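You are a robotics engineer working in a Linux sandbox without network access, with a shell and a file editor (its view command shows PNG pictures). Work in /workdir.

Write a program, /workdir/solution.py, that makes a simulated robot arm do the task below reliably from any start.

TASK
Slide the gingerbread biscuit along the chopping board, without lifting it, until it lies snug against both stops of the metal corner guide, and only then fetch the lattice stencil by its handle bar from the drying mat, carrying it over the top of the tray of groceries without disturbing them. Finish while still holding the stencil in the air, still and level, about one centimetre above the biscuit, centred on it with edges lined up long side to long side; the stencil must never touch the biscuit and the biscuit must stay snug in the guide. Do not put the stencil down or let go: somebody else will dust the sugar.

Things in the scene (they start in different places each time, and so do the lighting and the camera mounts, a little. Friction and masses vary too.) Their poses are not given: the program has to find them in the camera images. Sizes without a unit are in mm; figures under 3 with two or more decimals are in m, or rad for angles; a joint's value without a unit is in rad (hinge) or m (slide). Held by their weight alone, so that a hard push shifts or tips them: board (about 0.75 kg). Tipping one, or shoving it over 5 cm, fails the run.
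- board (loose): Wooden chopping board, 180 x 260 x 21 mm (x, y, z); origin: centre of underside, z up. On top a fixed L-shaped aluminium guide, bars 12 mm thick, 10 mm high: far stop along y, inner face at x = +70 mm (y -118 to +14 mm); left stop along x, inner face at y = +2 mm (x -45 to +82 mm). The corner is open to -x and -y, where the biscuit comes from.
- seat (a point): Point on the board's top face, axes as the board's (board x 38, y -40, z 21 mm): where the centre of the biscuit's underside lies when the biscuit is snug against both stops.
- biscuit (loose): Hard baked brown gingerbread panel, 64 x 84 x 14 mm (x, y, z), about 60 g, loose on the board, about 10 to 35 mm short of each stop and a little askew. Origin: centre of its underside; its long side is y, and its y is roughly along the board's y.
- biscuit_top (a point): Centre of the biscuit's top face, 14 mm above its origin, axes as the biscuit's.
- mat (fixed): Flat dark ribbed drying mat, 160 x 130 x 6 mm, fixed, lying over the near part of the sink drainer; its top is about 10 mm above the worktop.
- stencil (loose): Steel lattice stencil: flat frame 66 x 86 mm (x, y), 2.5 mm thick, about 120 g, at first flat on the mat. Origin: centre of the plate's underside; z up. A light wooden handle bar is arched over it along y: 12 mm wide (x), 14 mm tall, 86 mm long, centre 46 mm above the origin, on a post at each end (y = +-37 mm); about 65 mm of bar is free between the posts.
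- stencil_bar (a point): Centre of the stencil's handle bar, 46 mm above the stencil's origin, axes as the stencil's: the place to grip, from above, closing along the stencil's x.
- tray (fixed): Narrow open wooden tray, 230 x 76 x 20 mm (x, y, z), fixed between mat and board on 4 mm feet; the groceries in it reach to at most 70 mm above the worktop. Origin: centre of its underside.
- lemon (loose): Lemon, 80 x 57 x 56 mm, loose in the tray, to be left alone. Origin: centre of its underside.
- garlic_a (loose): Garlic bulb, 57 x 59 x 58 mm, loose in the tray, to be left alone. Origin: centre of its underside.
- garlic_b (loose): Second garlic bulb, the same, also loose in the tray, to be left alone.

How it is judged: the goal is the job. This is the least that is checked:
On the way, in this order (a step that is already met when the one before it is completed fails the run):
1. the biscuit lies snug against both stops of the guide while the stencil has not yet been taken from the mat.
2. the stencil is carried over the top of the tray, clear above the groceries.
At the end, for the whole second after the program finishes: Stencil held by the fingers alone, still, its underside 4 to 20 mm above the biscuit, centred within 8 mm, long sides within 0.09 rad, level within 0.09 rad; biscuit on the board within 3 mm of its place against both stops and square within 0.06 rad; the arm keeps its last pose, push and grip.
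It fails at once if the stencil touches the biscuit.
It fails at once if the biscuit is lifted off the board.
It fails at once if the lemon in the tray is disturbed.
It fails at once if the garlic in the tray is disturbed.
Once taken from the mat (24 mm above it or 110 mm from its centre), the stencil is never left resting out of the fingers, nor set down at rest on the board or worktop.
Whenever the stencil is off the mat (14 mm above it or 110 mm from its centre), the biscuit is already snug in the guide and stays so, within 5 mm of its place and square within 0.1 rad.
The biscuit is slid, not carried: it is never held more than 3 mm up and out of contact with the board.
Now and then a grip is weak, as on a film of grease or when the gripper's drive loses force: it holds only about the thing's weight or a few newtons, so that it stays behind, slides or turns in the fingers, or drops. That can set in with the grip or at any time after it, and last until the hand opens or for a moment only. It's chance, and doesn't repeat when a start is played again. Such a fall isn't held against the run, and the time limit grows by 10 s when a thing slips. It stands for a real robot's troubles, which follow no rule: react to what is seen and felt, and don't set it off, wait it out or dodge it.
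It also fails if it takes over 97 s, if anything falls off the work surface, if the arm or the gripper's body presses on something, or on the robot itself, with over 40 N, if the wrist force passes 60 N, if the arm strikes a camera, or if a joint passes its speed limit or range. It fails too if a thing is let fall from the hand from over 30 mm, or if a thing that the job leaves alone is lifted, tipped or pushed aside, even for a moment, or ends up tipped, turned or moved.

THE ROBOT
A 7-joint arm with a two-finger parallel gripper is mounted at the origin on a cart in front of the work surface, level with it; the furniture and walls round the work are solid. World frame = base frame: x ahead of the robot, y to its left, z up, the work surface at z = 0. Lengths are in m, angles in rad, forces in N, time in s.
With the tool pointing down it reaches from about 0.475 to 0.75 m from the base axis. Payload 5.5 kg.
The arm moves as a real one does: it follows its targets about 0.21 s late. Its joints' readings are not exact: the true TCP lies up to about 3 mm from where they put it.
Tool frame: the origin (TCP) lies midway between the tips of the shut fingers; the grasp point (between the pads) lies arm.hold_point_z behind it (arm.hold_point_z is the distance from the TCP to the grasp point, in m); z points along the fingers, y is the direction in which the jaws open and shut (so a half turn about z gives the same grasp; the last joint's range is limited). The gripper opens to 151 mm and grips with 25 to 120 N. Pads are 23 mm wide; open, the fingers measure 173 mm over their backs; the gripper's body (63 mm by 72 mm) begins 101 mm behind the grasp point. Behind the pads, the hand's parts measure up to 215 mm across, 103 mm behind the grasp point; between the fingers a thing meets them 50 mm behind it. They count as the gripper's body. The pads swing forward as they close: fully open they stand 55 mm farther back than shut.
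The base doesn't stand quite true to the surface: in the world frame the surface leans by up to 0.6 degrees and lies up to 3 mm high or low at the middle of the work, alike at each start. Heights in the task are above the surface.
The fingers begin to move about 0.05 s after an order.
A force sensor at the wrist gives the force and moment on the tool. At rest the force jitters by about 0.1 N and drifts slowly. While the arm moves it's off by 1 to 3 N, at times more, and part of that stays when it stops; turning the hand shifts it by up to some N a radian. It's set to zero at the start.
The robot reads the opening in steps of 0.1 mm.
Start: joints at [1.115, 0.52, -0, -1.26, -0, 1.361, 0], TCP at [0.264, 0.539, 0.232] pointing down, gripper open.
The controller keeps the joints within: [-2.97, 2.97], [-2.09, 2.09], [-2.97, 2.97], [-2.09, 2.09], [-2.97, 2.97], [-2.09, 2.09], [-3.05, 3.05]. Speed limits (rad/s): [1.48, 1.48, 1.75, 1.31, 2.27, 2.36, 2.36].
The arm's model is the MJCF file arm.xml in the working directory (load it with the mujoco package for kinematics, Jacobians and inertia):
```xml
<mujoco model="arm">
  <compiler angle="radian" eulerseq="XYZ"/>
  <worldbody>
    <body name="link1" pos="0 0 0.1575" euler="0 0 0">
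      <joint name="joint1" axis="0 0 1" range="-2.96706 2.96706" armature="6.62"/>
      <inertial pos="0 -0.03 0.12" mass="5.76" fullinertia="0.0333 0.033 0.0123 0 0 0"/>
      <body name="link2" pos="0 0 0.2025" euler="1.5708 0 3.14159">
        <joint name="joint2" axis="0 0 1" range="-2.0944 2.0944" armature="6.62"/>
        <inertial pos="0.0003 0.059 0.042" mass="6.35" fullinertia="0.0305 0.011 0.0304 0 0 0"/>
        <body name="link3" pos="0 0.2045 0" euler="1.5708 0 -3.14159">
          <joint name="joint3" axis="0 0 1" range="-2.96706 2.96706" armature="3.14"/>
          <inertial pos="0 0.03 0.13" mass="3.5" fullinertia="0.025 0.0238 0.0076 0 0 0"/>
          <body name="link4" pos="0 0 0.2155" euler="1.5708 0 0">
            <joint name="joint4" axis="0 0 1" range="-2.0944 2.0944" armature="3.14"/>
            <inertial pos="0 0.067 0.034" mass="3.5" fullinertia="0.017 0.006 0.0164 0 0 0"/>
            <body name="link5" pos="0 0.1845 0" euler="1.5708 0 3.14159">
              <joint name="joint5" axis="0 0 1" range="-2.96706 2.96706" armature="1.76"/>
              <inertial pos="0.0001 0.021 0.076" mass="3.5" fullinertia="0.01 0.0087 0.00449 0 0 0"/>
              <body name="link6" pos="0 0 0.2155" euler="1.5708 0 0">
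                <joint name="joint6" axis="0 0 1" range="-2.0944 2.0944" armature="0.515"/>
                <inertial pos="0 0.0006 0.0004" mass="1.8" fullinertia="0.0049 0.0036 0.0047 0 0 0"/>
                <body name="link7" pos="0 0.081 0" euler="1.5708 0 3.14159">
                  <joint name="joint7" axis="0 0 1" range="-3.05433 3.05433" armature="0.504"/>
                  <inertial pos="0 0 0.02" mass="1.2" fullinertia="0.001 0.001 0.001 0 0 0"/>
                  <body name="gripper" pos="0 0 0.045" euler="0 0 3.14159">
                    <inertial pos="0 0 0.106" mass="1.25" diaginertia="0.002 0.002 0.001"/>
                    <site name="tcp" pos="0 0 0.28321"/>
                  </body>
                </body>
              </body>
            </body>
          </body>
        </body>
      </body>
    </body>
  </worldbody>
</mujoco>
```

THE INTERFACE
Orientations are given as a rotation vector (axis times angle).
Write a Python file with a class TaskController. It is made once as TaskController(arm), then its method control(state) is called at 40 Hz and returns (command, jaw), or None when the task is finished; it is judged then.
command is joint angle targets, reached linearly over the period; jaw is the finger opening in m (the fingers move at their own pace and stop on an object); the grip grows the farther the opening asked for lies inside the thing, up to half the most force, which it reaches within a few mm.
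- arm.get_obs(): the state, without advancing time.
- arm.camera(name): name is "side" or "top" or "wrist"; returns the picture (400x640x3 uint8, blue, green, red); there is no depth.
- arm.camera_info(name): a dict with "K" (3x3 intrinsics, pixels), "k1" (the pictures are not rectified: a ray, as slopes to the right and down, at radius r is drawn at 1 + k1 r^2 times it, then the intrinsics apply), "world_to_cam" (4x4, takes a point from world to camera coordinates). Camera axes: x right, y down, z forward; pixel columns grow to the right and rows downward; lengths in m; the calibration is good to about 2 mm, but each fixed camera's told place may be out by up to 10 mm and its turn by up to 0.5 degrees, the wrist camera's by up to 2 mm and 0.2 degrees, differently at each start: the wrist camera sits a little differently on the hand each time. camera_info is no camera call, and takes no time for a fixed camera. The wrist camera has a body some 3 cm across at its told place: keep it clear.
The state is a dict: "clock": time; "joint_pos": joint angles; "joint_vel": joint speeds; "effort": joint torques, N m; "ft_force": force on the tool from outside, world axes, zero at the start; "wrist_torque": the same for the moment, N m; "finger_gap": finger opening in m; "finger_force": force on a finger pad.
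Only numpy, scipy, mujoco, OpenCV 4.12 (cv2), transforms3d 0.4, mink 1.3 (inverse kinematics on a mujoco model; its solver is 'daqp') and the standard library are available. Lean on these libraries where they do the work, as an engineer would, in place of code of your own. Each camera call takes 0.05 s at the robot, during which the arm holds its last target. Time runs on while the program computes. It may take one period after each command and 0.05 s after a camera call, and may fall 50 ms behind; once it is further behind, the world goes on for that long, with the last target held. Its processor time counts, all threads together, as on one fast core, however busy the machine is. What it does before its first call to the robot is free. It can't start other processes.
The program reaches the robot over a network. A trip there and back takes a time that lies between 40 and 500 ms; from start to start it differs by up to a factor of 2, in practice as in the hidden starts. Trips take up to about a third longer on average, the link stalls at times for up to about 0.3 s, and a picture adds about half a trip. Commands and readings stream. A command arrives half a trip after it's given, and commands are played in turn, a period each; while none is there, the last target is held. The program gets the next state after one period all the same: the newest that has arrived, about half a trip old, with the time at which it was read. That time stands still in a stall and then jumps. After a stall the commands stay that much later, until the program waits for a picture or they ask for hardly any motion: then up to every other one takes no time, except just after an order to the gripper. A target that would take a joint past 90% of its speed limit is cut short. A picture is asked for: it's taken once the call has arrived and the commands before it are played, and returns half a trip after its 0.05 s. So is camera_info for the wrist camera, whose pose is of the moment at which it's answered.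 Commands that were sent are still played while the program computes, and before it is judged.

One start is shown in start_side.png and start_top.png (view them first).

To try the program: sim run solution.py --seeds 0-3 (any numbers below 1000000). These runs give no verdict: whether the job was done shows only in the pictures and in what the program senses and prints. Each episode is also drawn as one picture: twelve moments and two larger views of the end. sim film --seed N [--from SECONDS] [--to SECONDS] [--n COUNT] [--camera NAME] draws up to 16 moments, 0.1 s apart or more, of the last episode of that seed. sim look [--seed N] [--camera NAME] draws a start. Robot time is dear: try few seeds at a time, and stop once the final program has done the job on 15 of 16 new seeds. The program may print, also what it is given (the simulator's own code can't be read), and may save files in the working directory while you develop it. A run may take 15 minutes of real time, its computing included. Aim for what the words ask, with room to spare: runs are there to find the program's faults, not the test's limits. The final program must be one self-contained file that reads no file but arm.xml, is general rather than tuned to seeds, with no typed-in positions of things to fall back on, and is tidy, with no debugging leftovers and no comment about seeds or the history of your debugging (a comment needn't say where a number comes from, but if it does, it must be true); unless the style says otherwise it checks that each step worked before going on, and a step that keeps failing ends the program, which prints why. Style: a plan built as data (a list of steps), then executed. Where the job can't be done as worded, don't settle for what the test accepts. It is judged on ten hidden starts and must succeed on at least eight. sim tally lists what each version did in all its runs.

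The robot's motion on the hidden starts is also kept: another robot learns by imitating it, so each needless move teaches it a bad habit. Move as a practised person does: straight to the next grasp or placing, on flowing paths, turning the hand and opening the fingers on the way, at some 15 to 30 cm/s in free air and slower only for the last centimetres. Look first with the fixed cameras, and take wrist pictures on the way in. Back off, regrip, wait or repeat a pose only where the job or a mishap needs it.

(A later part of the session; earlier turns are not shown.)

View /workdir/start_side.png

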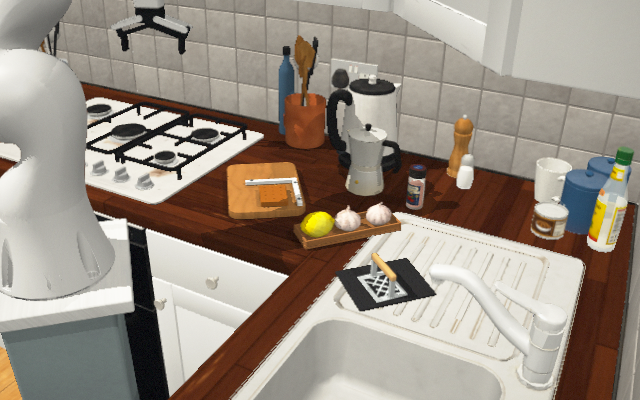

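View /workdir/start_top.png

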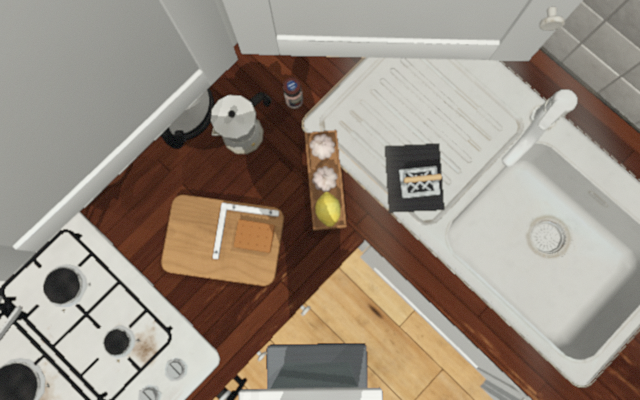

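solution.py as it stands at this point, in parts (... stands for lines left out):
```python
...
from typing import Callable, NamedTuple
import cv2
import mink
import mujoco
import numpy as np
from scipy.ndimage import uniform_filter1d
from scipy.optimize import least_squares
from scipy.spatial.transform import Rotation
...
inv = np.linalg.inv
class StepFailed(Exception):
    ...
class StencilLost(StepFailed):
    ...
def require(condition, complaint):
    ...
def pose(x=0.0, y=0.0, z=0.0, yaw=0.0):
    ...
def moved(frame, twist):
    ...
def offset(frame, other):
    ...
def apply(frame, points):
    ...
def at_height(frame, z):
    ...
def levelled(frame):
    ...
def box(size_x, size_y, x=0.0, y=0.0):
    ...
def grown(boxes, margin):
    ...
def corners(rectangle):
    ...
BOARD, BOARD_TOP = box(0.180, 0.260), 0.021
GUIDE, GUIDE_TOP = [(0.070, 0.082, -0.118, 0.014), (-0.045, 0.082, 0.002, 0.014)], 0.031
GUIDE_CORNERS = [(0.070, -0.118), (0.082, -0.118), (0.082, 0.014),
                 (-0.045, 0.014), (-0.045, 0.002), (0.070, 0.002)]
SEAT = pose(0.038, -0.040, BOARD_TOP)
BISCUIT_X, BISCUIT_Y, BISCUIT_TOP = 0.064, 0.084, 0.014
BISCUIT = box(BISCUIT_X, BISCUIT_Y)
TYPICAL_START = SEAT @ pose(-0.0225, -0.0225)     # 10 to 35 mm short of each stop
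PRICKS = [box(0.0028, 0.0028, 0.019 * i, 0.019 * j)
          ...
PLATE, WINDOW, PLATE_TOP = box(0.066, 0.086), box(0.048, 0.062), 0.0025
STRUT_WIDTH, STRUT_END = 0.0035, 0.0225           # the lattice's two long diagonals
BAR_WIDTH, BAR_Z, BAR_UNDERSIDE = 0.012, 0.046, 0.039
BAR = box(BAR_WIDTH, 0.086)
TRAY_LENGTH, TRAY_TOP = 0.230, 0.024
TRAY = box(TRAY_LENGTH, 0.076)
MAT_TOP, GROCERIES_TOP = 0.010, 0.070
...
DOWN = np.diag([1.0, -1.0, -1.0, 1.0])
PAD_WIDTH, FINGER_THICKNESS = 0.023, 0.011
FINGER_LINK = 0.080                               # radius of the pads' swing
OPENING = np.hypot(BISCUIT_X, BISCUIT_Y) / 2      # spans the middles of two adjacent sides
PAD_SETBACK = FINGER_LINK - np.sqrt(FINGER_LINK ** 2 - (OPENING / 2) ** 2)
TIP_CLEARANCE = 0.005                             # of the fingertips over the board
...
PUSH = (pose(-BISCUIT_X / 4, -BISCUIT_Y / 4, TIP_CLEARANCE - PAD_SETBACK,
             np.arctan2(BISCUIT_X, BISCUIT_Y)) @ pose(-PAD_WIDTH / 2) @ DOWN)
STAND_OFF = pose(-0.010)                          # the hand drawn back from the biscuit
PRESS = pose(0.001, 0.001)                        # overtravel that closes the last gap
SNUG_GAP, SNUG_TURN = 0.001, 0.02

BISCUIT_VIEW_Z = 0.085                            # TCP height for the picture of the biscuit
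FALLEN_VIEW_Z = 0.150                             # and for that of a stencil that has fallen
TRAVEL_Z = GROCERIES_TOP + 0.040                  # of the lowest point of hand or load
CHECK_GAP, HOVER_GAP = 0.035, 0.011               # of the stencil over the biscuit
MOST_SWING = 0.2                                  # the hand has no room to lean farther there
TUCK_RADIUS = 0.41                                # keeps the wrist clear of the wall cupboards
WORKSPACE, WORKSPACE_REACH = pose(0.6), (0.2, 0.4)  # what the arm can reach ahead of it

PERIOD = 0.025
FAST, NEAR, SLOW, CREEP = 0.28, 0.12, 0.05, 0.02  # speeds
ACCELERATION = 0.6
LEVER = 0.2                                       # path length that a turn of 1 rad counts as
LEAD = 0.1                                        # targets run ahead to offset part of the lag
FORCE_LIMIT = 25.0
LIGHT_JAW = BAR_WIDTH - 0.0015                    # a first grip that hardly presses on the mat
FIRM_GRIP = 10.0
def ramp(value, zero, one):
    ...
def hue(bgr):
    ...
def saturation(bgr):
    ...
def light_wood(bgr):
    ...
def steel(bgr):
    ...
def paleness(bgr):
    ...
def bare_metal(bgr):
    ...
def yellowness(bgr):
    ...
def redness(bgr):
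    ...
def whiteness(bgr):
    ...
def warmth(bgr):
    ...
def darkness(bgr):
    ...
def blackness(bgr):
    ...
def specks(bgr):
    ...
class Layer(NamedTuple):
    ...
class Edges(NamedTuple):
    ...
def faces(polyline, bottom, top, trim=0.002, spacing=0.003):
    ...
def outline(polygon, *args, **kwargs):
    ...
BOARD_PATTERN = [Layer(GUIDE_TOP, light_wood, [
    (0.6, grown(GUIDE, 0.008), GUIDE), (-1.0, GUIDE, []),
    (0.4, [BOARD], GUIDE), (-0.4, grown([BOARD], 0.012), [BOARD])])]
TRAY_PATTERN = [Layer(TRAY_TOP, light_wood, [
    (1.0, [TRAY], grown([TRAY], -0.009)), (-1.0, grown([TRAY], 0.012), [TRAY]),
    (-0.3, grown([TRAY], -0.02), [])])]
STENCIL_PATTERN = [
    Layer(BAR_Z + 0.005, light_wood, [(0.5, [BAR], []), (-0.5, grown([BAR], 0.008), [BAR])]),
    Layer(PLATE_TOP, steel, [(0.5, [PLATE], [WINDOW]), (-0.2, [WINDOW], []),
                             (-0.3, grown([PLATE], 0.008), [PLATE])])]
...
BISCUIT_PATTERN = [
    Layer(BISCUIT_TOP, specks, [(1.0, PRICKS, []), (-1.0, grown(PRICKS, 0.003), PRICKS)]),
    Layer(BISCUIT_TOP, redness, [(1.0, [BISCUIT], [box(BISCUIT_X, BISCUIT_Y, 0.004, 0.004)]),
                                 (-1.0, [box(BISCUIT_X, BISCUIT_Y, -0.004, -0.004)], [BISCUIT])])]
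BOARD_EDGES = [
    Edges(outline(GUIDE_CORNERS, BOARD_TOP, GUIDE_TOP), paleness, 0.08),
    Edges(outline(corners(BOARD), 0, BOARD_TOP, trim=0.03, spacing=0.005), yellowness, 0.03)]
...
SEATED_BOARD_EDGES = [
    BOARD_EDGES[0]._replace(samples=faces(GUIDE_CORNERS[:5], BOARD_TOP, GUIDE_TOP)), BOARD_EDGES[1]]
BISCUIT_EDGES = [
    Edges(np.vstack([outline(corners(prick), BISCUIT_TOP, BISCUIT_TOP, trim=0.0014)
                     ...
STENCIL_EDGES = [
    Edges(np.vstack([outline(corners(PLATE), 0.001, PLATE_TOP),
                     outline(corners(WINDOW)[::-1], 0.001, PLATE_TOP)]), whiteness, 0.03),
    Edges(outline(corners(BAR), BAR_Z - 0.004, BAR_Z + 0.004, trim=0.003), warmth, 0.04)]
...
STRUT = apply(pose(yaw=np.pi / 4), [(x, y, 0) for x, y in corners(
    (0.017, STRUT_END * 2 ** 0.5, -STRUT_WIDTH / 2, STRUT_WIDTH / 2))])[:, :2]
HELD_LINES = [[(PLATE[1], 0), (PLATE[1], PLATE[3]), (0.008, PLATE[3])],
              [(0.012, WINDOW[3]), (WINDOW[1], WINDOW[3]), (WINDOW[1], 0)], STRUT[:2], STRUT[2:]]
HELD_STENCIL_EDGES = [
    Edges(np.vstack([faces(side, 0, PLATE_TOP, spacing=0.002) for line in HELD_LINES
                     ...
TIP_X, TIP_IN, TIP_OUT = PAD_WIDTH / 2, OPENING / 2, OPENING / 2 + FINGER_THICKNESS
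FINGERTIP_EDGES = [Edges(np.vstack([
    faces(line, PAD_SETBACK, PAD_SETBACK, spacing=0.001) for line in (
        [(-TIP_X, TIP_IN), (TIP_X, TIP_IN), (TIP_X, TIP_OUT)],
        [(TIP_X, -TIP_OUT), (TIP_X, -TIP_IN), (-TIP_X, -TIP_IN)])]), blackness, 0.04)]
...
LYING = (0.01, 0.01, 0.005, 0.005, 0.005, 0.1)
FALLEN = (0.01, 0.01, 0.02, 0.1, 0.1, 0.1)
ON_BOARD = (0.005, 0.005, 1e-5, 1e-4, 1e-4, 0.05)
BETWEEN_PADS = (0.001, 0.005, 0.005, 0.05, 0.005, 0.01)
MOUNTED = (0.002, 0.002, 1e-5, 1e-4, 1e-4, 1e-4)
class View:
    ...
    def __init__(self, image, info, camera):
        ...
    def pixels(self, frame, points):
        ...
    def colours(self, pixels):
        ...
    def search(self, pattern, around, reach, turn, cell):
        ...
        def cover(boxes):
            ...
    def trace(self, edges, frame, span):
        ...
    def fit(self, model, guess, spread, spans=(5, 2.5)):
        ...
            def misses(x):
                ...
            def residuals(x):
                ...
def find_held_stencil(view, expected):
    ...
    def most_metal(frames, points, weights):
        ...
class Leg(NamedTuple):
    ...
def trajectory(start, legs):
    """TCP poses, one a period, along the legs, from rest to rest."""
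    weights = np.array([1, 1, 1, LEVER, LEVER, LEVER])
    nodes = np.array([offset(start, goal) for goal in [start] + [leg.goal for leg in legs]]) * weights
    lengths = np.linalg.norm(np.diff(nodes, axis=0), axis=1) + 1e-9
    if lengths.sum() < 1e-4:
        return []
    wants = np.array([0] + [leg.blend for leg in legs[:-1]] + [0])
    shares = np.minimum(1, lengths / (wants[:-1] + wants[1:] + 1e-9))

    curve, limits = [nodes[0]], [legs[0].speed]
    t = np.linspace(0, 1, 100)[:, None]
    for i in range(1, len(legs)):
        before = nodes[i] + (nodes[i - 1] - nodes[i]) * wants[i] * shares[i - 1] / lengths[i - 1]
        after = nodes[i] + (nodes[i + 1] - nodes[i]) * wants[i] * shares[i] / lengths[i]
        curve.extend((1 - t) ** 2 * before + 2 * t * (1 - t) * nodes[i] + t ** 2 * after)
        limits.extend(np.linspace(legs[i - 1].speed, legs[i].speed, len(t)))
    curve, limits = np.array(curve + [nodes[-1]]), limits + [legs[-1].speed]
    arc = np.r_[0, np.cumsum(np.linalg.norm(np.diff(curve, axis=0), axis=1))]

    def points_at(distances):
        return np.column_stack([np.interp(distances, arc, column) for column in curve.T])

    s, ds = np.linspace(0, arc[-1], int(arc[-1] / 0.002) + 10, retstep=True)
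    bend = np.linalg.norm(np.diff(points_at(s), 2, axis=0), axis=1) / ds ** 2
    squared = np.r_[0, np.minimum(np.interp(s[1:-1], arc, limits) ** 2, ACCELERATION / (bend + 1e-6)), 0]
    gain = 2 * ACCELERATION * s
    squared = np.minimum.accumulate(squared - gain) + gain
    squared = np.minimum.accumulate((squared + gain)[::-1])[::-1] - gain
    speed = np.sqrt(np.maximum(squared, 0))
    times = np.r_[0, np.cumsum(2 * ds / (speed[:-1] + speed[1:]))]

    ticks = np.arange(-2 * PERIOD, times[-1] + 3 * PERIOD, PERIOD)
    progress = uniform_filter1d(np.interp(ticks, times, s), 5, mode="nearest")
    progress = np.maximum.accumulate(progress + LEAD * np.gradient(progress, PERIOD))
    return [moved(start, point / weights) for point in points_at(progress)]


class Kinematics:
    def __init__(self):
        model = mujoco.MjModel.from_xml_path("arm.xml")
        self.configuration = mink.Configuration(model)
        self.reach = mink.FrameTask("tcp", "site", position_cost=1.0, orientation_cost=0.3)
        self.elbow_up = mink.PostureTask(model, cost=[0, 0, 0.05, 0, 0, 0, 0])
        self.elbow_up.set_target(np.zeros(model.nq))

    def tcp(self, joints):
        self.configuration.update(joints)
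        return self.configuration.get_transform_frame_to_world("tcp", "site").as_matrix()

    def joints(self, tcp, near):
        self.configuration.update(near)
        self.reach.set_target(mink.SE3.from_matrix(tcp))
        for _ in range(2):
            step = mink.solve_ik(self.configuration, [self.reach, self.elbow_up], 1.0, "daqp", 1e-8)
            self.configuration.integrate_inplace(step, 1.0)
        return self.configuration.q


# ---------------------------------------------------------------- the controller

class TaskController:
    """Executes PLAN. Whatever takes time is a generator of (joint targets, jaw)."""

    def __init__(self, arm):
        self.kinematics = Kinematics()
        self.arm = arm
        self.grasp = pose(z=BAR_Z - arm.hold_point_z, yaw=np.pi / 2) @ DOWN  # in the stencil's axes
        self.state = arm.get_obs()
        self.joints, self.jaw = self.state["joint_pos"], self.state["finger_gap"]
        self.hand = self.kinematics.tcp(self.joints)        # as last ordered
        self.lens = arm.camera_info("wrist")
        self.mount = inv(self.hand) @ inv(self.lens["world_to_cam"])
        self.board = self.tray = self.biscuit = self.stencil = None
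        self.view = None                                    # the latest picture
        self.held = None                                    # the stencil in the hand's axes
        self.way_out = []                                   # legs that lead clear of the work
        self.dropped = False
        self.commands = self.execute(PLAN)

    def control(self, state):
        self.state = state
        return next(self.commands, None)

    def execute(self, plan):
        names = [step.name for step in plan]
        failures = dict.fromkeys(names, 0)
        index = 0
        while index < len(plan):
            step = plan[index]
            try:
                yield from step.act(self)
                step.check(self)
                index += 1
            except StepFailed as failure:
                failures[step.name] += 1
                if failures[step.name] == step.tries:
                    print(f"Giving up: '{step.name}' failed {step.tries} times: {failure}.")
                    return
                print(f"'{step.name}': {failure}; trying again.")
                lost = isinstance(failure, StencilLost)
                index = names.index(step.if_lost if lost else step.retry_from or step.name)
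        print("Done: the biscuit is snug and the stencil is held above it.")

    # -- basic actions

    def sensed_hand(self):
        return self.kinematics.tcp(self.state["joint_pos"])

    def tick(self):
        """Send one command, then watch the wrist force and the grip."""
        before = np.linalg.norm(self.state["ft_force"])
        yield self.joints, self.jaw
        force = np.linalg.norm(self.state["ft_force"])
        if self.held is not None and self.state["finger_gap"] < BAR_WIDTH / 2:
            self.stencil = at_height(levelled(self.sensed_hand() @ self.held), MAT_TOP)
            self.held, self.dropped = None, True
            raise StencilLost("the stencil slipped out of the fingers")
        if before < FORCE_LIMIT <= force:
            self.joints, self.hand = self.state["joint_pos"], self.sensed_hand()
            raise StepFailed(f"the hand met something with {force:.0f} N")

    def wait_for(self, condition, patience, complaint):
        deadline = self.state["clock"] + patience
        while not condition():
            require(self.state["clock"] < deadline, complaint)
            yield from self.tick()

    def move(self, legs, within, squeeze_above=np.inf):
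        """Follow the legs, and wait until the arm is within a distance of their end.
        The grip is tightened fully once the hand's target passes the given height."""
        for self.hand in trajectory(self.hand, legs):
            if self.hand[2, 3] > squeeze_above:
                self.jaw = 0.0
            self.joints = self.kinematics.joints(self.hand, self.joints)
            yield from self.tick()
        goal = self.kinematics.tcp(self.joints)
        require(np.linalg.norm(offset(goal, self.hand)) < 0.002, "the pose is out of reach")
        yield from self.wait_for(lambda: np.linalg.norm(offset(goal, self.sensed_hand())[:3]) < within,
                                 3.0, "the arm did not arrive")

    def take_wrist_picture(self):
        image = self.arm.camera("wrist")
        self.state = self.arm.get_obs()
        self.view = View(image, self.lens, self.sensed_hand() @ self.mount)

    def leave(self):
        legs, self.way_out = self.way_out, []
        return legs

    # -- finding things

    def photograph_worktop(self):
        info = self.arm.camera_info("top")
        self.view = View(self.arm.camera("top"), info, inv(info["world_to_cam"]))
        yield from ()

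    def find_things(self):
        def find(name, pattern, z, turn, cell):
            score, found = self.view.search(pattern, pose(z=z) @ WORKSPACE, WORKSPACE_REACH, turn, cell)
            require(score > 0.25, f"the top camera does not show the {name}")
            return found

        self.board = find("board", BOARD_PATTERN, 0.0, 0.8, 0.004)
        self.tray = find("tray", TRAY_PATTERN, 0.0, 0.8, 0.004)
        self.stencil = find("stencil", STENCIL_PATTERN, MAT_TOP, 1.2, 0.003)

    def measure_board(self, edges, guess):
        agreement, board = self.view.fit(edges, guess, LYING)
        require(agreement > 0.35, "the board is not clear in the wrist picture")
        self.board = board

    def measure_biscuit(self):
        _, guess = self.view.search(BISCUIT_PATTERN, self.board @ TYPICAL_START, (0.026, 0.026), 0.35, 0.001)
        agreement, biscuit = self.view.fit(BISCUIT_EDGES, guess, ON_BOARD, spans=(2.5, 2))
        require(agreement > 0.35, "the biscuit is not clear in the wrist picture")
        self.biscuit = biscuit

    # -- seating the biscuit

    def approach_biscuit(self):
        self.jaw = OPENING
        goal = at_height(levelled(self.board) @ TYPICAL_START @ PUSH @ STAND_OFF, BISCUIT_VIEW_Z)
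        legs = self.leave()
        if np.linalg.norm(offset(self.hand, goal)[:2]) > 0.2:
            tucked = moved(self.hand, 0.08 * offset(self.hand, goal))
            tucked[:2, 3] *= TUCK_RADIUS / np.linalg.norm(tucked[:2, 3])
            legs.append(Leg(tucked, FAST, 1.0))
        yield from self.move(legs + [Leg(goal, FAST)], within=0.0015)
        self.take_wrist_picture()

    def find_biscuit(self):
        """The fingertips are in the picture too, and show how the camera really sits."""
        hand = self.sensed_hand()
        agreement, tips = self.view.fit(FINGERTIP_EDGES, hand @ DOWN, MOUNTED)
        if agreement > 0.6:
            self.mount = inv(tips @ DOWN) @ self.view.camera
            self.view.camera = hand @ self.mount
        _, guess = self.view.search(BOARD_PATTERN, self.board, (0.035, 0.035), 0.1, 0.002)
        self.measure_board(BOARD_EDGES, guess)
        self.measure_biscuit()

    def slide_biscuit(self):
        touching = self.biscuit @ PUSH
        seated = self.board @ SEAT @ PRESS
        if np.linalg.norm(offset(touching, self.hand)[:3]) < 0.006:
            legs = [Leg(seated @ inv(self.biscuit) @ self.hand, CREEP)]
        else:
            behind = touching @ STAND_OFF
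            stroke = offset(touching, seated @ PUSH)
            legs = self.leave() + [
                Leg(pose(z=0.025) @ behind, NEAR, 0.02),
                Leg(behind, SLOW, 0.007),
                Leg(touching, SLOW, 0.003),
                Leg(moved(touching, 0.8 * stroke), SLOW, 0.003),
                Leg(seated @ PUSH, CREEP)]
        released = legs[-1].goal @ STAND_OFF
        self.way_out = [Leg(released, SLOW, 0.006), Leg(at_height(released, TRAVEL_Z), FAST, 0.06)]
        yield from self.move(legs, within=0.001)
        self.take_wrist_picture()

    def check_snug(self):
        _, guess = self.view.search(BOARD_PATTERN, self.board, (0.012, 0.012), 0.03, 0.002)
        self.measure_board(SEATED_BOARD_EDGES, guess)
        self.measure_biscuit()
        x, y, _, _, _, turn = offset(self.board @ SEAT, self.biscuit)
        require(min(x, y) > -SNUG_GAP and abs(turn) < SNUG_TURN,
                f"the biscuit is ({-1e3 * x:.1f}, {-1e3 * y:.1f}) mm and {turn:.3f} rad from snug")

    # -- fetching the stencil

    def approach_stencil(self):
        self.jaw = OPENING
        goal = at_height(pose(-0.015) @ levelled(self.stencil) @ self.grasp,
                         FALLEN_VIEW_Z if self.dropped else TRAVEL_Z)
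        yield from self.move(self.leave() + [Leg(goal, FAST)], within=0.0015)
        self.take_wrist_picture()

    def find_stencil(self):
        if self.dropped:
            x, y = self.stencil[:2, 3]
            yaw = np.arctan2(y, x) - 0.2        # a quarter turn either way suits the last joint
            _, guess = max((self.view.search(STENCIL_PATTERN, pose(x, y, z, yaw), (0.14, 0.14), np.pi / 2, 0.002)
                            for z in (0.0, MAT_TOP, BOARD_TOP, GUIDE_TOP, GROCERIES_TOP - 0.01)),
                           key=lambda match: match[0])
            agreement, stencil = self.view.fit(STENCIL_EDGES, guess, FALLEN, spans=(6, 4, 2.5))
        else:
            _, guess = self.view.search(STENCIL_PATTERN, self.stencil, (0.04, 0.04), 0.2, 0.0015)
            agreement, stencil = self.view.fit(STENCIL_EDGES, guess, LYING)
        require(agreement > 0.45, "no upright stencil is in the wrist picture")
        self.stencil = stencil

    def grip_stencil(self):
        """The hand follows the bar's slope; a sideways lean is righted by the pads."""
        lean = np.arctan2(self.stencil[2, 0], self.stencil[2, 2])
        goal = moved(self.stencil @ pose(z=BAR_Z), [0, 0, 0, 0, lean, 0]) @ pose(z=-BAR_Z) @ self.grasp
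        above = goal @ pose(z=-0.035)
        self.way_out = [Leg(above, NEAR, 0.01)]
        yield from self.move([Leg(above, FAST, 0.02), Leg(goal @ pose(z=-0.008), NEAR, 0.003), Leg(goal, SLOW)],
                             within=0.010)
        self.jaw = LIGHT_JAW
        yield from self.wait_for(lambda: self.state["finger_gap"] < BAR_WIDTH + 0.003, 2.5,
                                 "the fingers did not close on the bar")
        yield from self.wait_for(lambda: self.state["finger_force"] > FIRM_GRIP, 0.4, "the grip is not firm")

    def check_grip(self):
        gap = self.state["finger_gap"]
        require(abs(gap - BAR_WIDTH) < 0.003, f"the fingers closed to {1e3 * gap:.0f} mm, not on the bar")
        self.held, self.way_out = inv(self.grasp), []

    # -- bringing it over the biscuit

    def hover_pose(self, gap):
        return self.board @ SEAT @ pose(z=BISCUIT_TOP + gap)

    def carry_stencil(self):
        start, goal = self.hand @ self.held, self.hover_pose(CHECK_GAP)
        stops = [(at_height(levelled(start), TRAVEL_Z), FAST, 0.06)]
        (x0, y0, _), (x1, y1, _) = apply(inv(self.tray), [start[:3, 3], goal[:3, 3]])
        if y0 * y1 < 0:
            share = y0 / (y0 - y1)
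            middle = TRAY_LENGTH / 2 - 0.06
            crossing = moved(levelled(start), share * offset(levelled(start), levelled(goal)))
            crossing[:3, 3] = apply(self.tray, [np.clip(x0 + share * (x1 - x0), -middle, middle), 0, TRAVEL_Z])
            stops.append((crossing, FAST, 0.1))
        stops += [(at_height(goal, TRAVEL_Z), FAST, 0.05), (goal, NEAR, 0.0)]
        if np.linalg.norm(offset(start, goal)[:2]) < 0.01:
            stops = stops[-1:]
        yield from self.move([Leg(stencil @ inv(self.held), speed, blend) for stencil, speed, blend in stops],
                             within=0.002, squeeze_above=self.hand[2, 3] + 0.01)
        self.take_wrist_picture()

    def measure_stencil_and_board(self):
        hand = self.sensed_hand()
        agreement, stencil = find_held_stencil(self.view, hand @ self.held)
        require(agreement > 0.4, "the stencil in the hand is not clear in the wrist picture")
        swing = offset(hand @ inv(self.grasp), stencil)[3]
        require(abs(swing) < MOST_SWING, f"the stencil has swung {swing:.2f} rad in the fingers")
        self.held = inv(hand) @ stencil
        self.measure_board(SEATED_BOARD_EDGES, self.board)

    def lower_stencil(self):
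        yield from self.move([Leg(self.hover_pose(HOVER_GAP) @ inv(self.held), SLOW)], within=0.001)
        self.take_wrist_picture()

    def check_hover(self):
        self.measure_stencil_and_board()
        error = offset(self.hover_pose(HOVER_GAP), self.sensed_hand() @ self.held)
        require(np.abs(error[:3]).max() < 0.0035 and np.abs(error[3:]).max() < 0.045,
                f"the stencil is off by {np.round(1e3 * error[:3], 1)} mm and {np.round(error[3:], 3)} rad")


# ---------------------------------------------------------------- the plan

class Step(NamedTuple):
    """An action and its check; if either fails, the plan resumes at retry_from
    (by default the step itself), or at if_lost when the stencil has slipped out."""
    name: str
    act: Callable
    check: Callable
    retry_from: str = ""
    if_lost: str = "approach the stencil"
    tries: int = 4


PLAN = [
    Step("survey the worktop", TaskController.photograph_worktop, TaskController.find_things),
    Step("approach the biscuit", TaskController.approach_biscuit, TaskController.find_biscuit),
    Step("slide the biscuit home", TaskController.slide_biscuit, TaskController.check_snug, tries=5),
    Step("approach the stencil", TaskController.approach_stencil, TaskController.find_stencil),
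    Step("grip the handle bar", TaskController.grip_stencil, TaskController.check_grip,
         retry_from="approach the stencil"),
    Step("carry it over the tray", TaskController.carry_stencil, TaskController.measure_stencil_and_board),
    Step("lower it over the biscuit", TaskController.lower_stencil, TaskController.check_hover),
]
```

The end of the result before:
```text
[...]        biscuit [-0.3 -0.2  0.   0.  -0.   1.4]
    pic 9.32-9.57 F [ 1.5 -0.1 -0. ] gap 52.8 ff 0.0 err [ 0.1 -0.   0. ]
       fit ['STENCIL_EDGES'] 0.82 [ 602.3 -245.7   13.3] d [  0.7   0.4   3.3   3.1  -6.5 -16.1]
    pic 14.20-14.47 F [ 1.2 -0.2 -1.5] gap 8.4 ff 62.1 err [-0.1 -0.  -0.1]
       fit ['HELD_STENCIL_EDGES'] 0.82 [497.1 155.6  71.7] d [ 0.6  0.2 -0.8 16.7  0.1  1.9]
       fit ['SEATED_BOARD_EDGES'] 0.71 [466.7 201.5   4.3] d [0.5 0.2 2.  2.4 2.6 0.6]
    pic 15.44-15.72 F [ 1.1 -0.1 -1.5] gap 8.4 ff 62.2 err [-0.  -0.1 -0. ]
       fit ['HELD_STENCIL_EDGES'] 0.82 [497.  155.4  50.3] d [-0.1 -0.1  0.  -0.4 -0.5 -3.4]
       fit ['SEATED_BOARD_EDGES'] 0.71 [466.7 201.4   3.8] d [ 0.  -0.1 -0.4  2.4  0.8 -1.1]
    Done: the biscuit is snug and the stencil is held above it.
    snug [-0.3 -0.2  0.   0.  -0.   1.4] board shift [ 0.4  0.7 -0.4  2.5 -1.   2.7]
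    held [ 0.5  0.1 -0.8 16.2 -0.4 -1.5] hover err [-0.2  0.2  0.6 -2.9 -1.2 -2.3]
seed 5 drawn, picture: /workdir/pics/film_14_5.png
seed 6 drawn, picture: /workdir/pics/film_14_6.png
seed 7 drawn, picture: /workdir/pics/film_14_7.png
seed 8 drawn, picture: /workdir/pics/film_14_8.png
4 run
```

```bash
cd /workdir; cat >> dev/tail.py <<'E'
    def check_hover(s):
        super().check_hover()
        if SIDE: s.pics[-1]['side']=(s.arm.camera('side'),s.arm.camera_info('side'))
SIDE=False
E
cat > dev/drop.py <<'E'
SIDE=True
_B2=TaskController
class TaskController(_B2):
    n=0
    def control(s,st):
        r=super().control(st)
        if r is not None and s.held is not None and s.n<TICKS and (s.n or WHEN(s.hand[:3,3])):
            s.n+=1
            if s.n==1: print('LOOSEN at',st['clock'],s.hand[:3,3]*1e3)
            return r[0],JAW
        return r
E
sed -i 's/^PLAN=.*//' dev/tail.py; cat >> dev/tail.py <<'E'
PLAN=[p._replace(check=TaskController.check_hover) if p.check.__name__=='check_hover' else p for p in PLAN]
E
d(){ (cat solution.py dev/tail.py dev/drop.py; echo "WHEN=lambda p:$2;TICKS=$3;JAW=$4") > dev/run.py; sim run dev/run.py --seeds $1 | awk '/LOOSEN/{f=1} f||/^seed|peaks/'; }
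d 9 "p[1]>-0.17" 12 0.0135; d 10 "p[1]>0" 2 0.0125; declare -f d > dev/d.sh
```

```text
seed 9: ran (24.03 s, 0.44 s of it while the program computed)
  peaks (forces smoothed over 0.04 s; joint_speed as a share of its limit): {'wrist_N': 6.74, 'joint_speed': 0.59}
    LOOSEN at 11.8417 [ 568.7 -164.7  138. ]
    'carry it over the tray': the stencil slipped out of the fingers; trying again.
    pic 13.92-14.28 F [-0.1  0.9 -0.3] gap 52.8 ff 0.0 err [0. 0. 0.]
       fit ['STENCIL_EDGES'] 0.66 [ 636.2 -122.2    8.6] d [ -1.7  -0.9   8.6 -26.7  21.1  16.2]
    pic 20.68-21.03 F [ 0.   0.7 -1.5] gap 8.3 ff 62.1 err [-0.  -0.1 -0. ]
       fit ['HELD_STENCIL_EDGES'] 0.82 [525.3 146.   70.8] d [-0.3  1.4 -1.  55.8 -0.2 -2.4]
       fit ['SEATED_BOARD_EDGES'] 0.68 [484.6 180.4   3.8] d [0.7 0.  2.2 1.  0.2 1.9]
    pic 22.04-22.35 F [-0.1  0.9 -1.6] gap 8.3 ff 62.1 err [-0.  -0.1 -0. ]
       fit ['HELD_STENCIL_EDGES'] 0.82 [526.4 144.4  48.2] d [-0.3 -0.5 -1.7 -2.8 -0.1  2.2]
       fit ['SEATED_BOARD_EDGES'] 0.69 [484.7 180.1   3.8] d [ 0.1 -0.3  0.   1.   1.4 -1.7]
    Done: the biscuit is snug and the stencil is held above it.
    snug [-0.  -0.3  0.  -0.  -0.  -1.8] board shift [ 0.   0.5 -0.2  1.3 -3.1  3.3]
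    held [-0.6  0.9 -2.7 53.  -0.4 -0.2] hover err [-0.4 -0.1 -1.6 -3.7 -1.4  3.9]
seed 9 drawn, picture: /workdir/pics/film_15_9.png
1 run
seed 10: ran (16.32 s, 0.13 s of it while the program computed)
  peaks (forces smoothed over 0.04 s; joint_speed as a share of its limit): {'wrist_N': 7.34, 'joint_speed': 0.59}
    LOOSEN at 12.1167 [553.6   2.  138. ]
    pic 13.56-13.79 F [-0.1 -0.6 -1. ] gap 8.3 ff 61.4 err [-0.1 -0.  -0.2]
       fit ['HELD_STENCIL_EDGES'] 0.85 [519.5 131.1  68.2] d [-0.1  0.  -3.  13.5 -0.2  1. ]
       fit ['SEATED_BOARD_EDGES'] 0.69 [488.1 176.5   3.1] d [0.5 0.5 2.  2.8 0.7 0.7]
    pic 14.62-14.79 F [-0.2 -0.4 -1.2] gap 8.3 ff 61.4 err [-0.  -0.1 -0.1]
       fit ['HELD_STENCIL_EDGES'] 0.85 [520.  131.2  48.6] d [-0.1 -0.3 -0.4 -2.7 -0.  -0.2]
       fit ['SEATED_BOARD_EDGES'] 0.71 [488.1 176.2   2.9] d [ 0.1 -0.4 -0.2 -0.9 -1.   0.1]
    Done: the biscuit is snug and the stencil is held above it.
    snug [-0.3 -0.2  0.   0.  -0.  -0.2] board shift [ 0.1  0.5 -0.7  2.2 -0.1  0.4]
    held [-0.2 -0.3 -3.4 10.8 -0.2  0.8] hover err [-0.3 -0.  -0.1 -1.7  1.  -0.3]
seed 10 drawn, picture: /workdir/pics/film_16_10.png
1 run
```

```bash
cd /workdir; cat > dev/t10.py <<'E'
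import sys;sys.path.insert(0,'.')
from solution import *
import pickle,glob
fs=sorted(glob.glob('dev/r_*.pkl'));O=[]
for f in fs[-2:]:
    d=pickle.load(open(f,'rb'));p=d['pics'][-1];im,inf=p['side'];v=View(im,inf,inv(inf['world_to_cam']))
    _,g=v.search(BOARD_PATTERN,p['board'],(.03,.03),.05,.002)
    a,b=v.fit(SEATED_BOARD_EDGES,g,(.01,.01,1e-5,1e-4,1e-4,.02),spans=(3,2))
    S=b@inv(p['board'])@p['hand']@p['held'];print(a)
    c=v.pixels(S,np.zeros((1,3)))[0].astype(int)-[45,45]
    o=cv2.resize(im[c[1]:c[1]+80,c[0]:c[0]+90],None,fx=10,fy=10,interpolation=cv2.INTER_CUBIC)
    for T,pts,col in((S,[(*q,0) for q in corners(PLATE)],(0,255,0)),(b@SEAT,[(*q,z) for q in corners(BISCUIT)[:2] for z in(0,.014)],(255,0,0))):
        for u in v.pixels(T,np.array(pts)): cv2.circle(o,tuple(((u-c+.5)*10).astype(int)),4,col,-1)
    O.append(o)
cv2.imwrite('m.png',np.hstack(O))
E
python dev/t10.py
```

View /workdir/m.png

View /workdir/pics/film_15_9.png

```text
0.8053097345132744
0.7876106194690266
```

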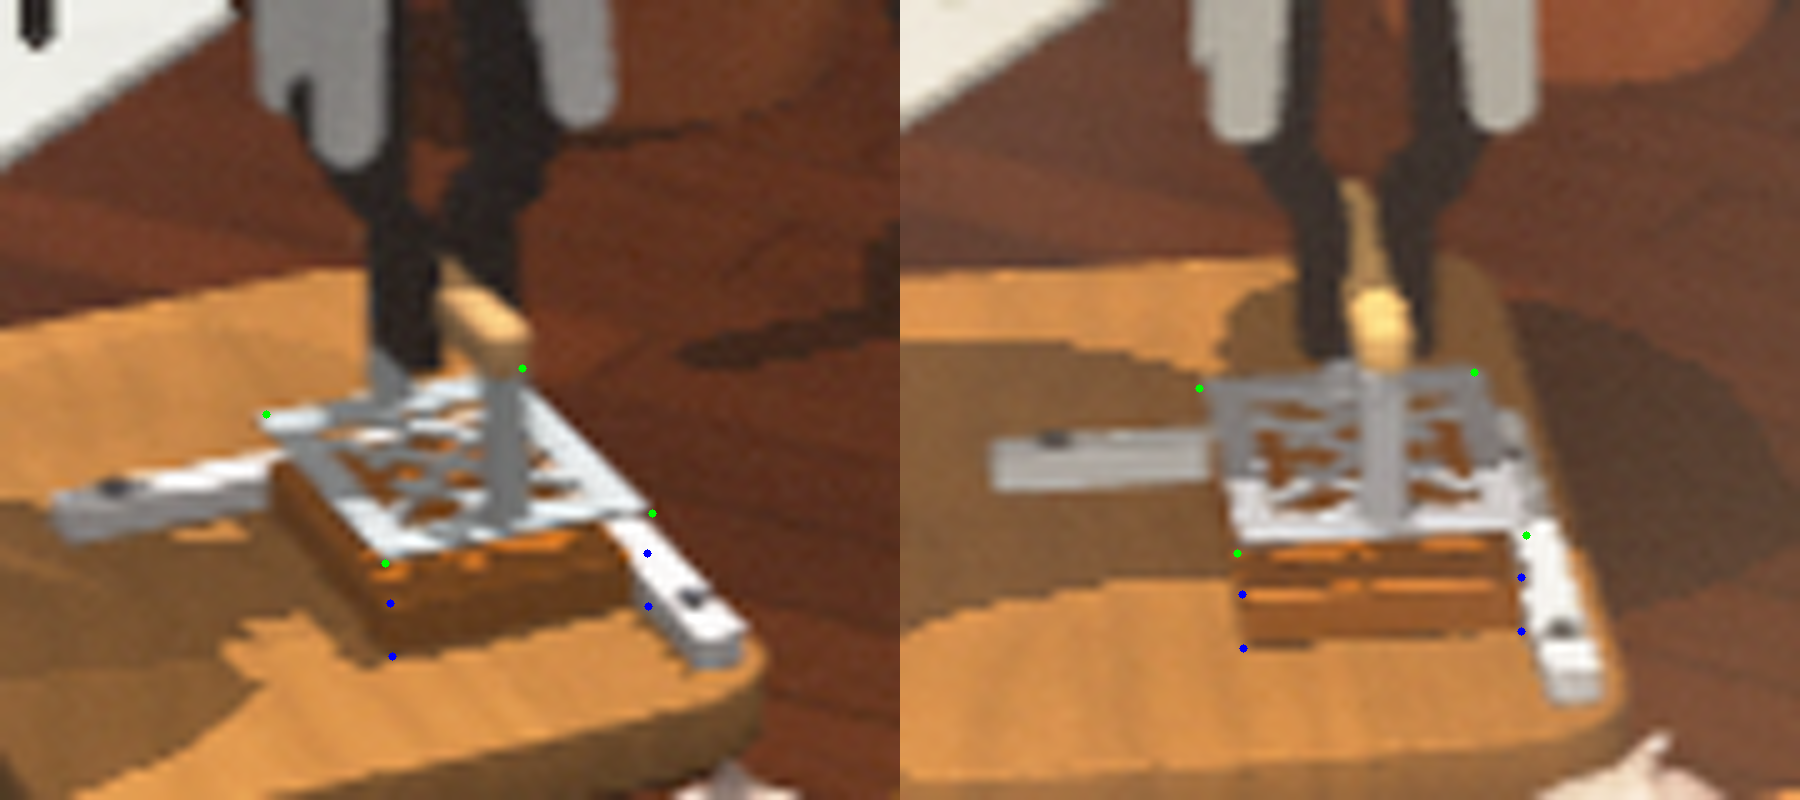

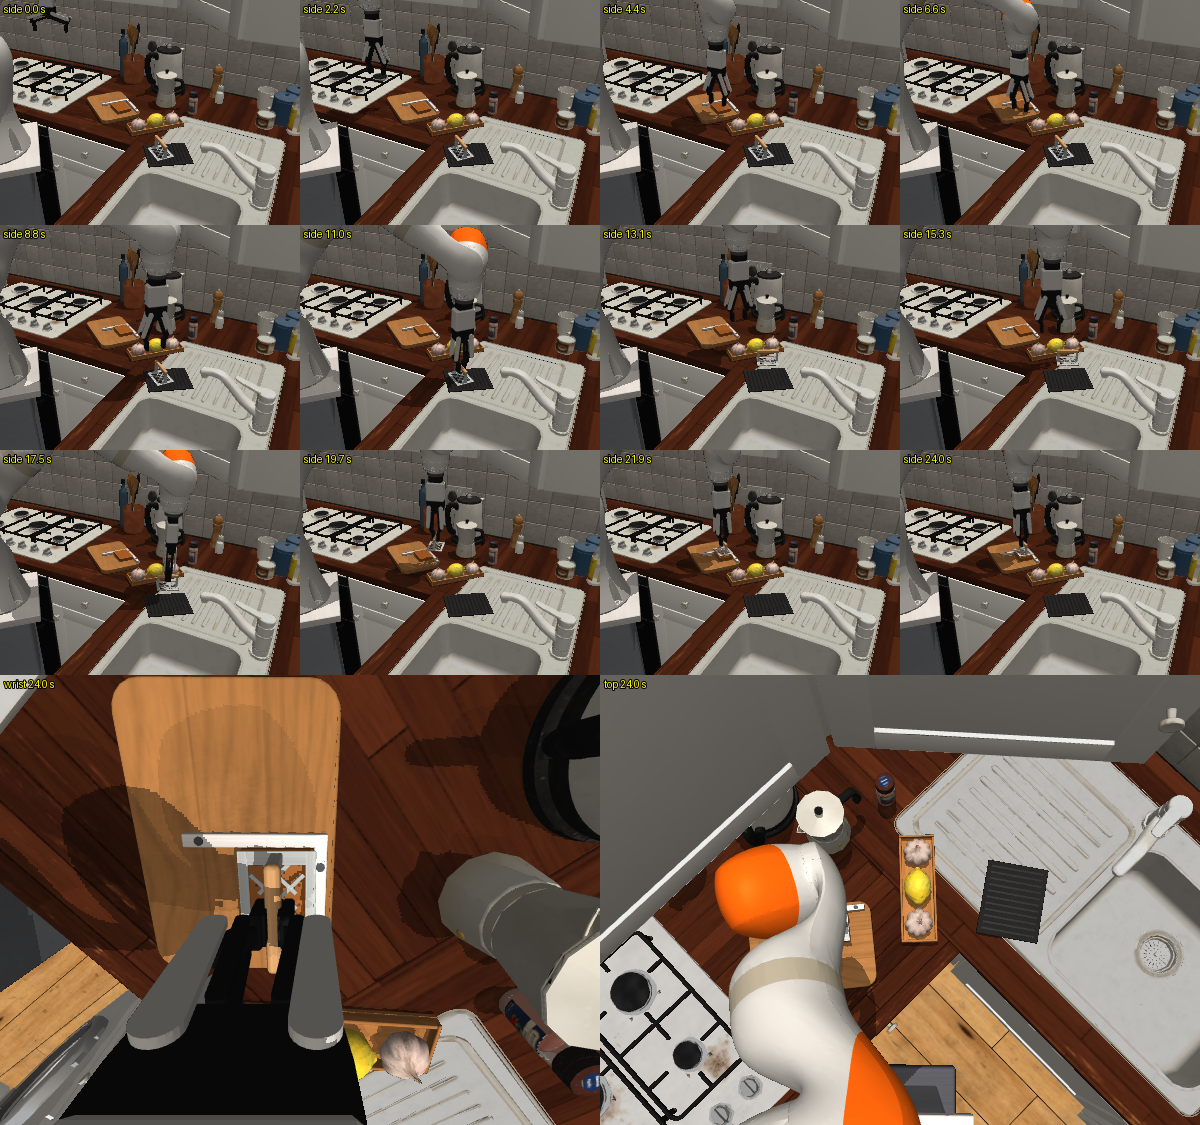

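```bash
cd /workdir; python - <<'E'
s=open('solution.py').read()
def rep(a,b):
    global s
    assert s.count(a)==1,(s.count(a),a);s=s.replace(a,b)
rep("CHECK_GAP, HOVER_GAP = 0.035, 0.011","CHECK_GAP, HOVER_GAP = 0.035, 0.010")
rep("TRAY_LENGTH / 2 - 0.06","TRAY_LENGTH / 2 - 0.07")
rep("(0.14, 0.14)","(0.16, 0.16)")
rep('''        yield from self.move([Leg(above, FAST, 0.02), Leg(goal @ pose(z=-0.008), NEAR, 0.003), Leg(goal, SLOW)],
                             within=0.010)
''','''        legs = [Leg(above, FAST, 0.02), Leg(goal @ pose(z=-0.008), NEAR, 0.003), Leg(goal, SLOW)]
        if self.dropped:                        # it may lie beyond or among the groceries
            legs.insert(0, Leg(at_height(above, max(self.hand[2, 3], above[2, 3])), FAST, 0.04))
        yield from self.move(legs, within=0.010)
''')
open('solution.py','w').write(s)
E
. dev/d.sh; d 11 "p[1]>0" 4 0.0125; d 12 "p[1]>-0.06" 6 0.0135
```

```text
seed 11: ran (18.2 s, 1.17 s of it while the program computed)
  peaks (forces smoothed over 0.04 s; joint_speed as a share of its limit): {'wrist_N': 6.39, 'joint_speed': 0.62}
    LOOSEN at 12.9083 [550.4   3.1 138. ]
    'carry it over the tray': the stencil slipped out of the fingers; trying again.
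    pic 14.68-14.95 F [0.6 0.1 0.4] gap 52.8 ff 0.0 err [ 0.1 -0.   0. ]
       fit ['STENCIL_EDGES'] 0.33 [675.4 -53.6  33. ] d [  2.4  -0.4   2.   -9.2 -87.2  49.2]
    'approach the stencil': no upright stencil is in the wrist picture; trying again.
    pic 14.95-15.47 F [0.6 0.1 0.4] gap 52.8 ff 0.0 err [-0.  0. -0.]
       fit ['STENCIL_EDGES'] 0.32 [676.  -54.9  30.6] d [   3.7    0.    -0.4  -22.7 -103.8  -24.8]
    'approach the stencil': no upright stencil is in the wrist picture; trying again.
    pic 15.47-16.05 F [0.6 0.2 0.4] gap 52.8 ff 0.0 err [ 0.  0. -0.]
       fit ['STENCIL_EDGES'] 0.33 [676.1 -54.5  31.5] d [  3.3   0.1   0.5  -7.4 -99.8 -18.6]
    'approach the stencil': no upright stencil is in the wrist picture; trying again.
    pic 16.05-16.60 F [0.6 0.1 0.4] gap 52.8 ff 0.0 err [-0. -0. -0.]
       fit ['STENCIL_EDGES'] 0.33 [676.  -54.7  30.9] d [   3.6    0.    -0.1  -18.4 -100.9  -23.1]
    Giving up: 'approach the stencil' failed 4 times: no upright stencil is in the wrist picture.
    snug [-0.2 -0.4  0.  -0.  -0.   0.9] board shift [ 0.   0.5 -0.6  2.  -0.2  1.9]
    matmul: Input operand 1 does not have enough dimensions (has 0, gufunc core with signature (n?,k),(k,m?)->(n?,m?) requires 1)
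seed 11 drawn, picture: /workdir/pics/film_17_11.png
1 run
seed 12: ran (16.19 s, 1.07 s of it while the program computed)
  peaks (forces smoothed over 0.04 s; joint_speed as a share of its limit): {'wrist_N': 8.55, 'joint_speed': 0.59}
    LOOSEN at 11.6333 [578.1 -58.6 138. ]
    'carry it over the tray': the stencil slipped out of the fingers; trying again.
    pic 13.16-13.37 F [-0.2 -0.   0.2] gap 52.8 ff 0.0 err [ 0.2 -0.1  0. ]
       fit ['STENCIL_EDGES'] 0.29 [660.8 -42.5  57.3] d [-1.9  3.9 -2.7 28.9 74.5 27.7]
    'approach the stencil': no upright stencil is in the wrist picture; trying again.
    pic 13.37-13.78 F [-0.3 -0.1  0.1] gap 52.8 ff 0.0 err [ 0. -0.  0.]
       fit ['STENCIL_EDGES'] 0.29 [659.9 -41.9  56.3] d [ -2.4   3.   -3.7 -12.8  88.6  15.1]
    'approach the stencil': no upright stencil is in the wrist picture; trying again.
    pic 13.78-14.19 F [-0.3 -0.1  0.2] gap 52.8 ff 0.0 err [ 0. -0. -0.]
       fit ['STENCIL_EDGES'] 0.27 [656.5 -42.5  58.4] d [ -1.7  -0.4  -1.6 -89.8  53.6  -7.3]
    'approach the stencil': no upright stencil is in the wrist picture; trying again.
    pic 14.19-14.60 F [-0.3 -0.   0.2] gap 52.8 ff 0.0 err [-0. -0.  0.]
       fit ['STENCIL_EDGES'] 0.31 [660.6 -42.6  54.8] d [ -1.8   3.7  -5.2 -19.   87.6  15.5]
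    Giving up: 'approach the stencil' failed 4 times: no upright stencil is in the wrist picture.
    snug [-0.2 -0.3  0.  -0.  -0.   0.5] board shift [ 0.5  0.5 -0.1  1.1 -0.4  3.6]
    matmul: Input operand 1 does not have enough dimensions (has 0, gufunc core with signature (n?,k),(k,m?)->(n?,m?) requires 1)
seed 12 drawn, picture: /workdir/pics/film_18_12.png
1 run
```

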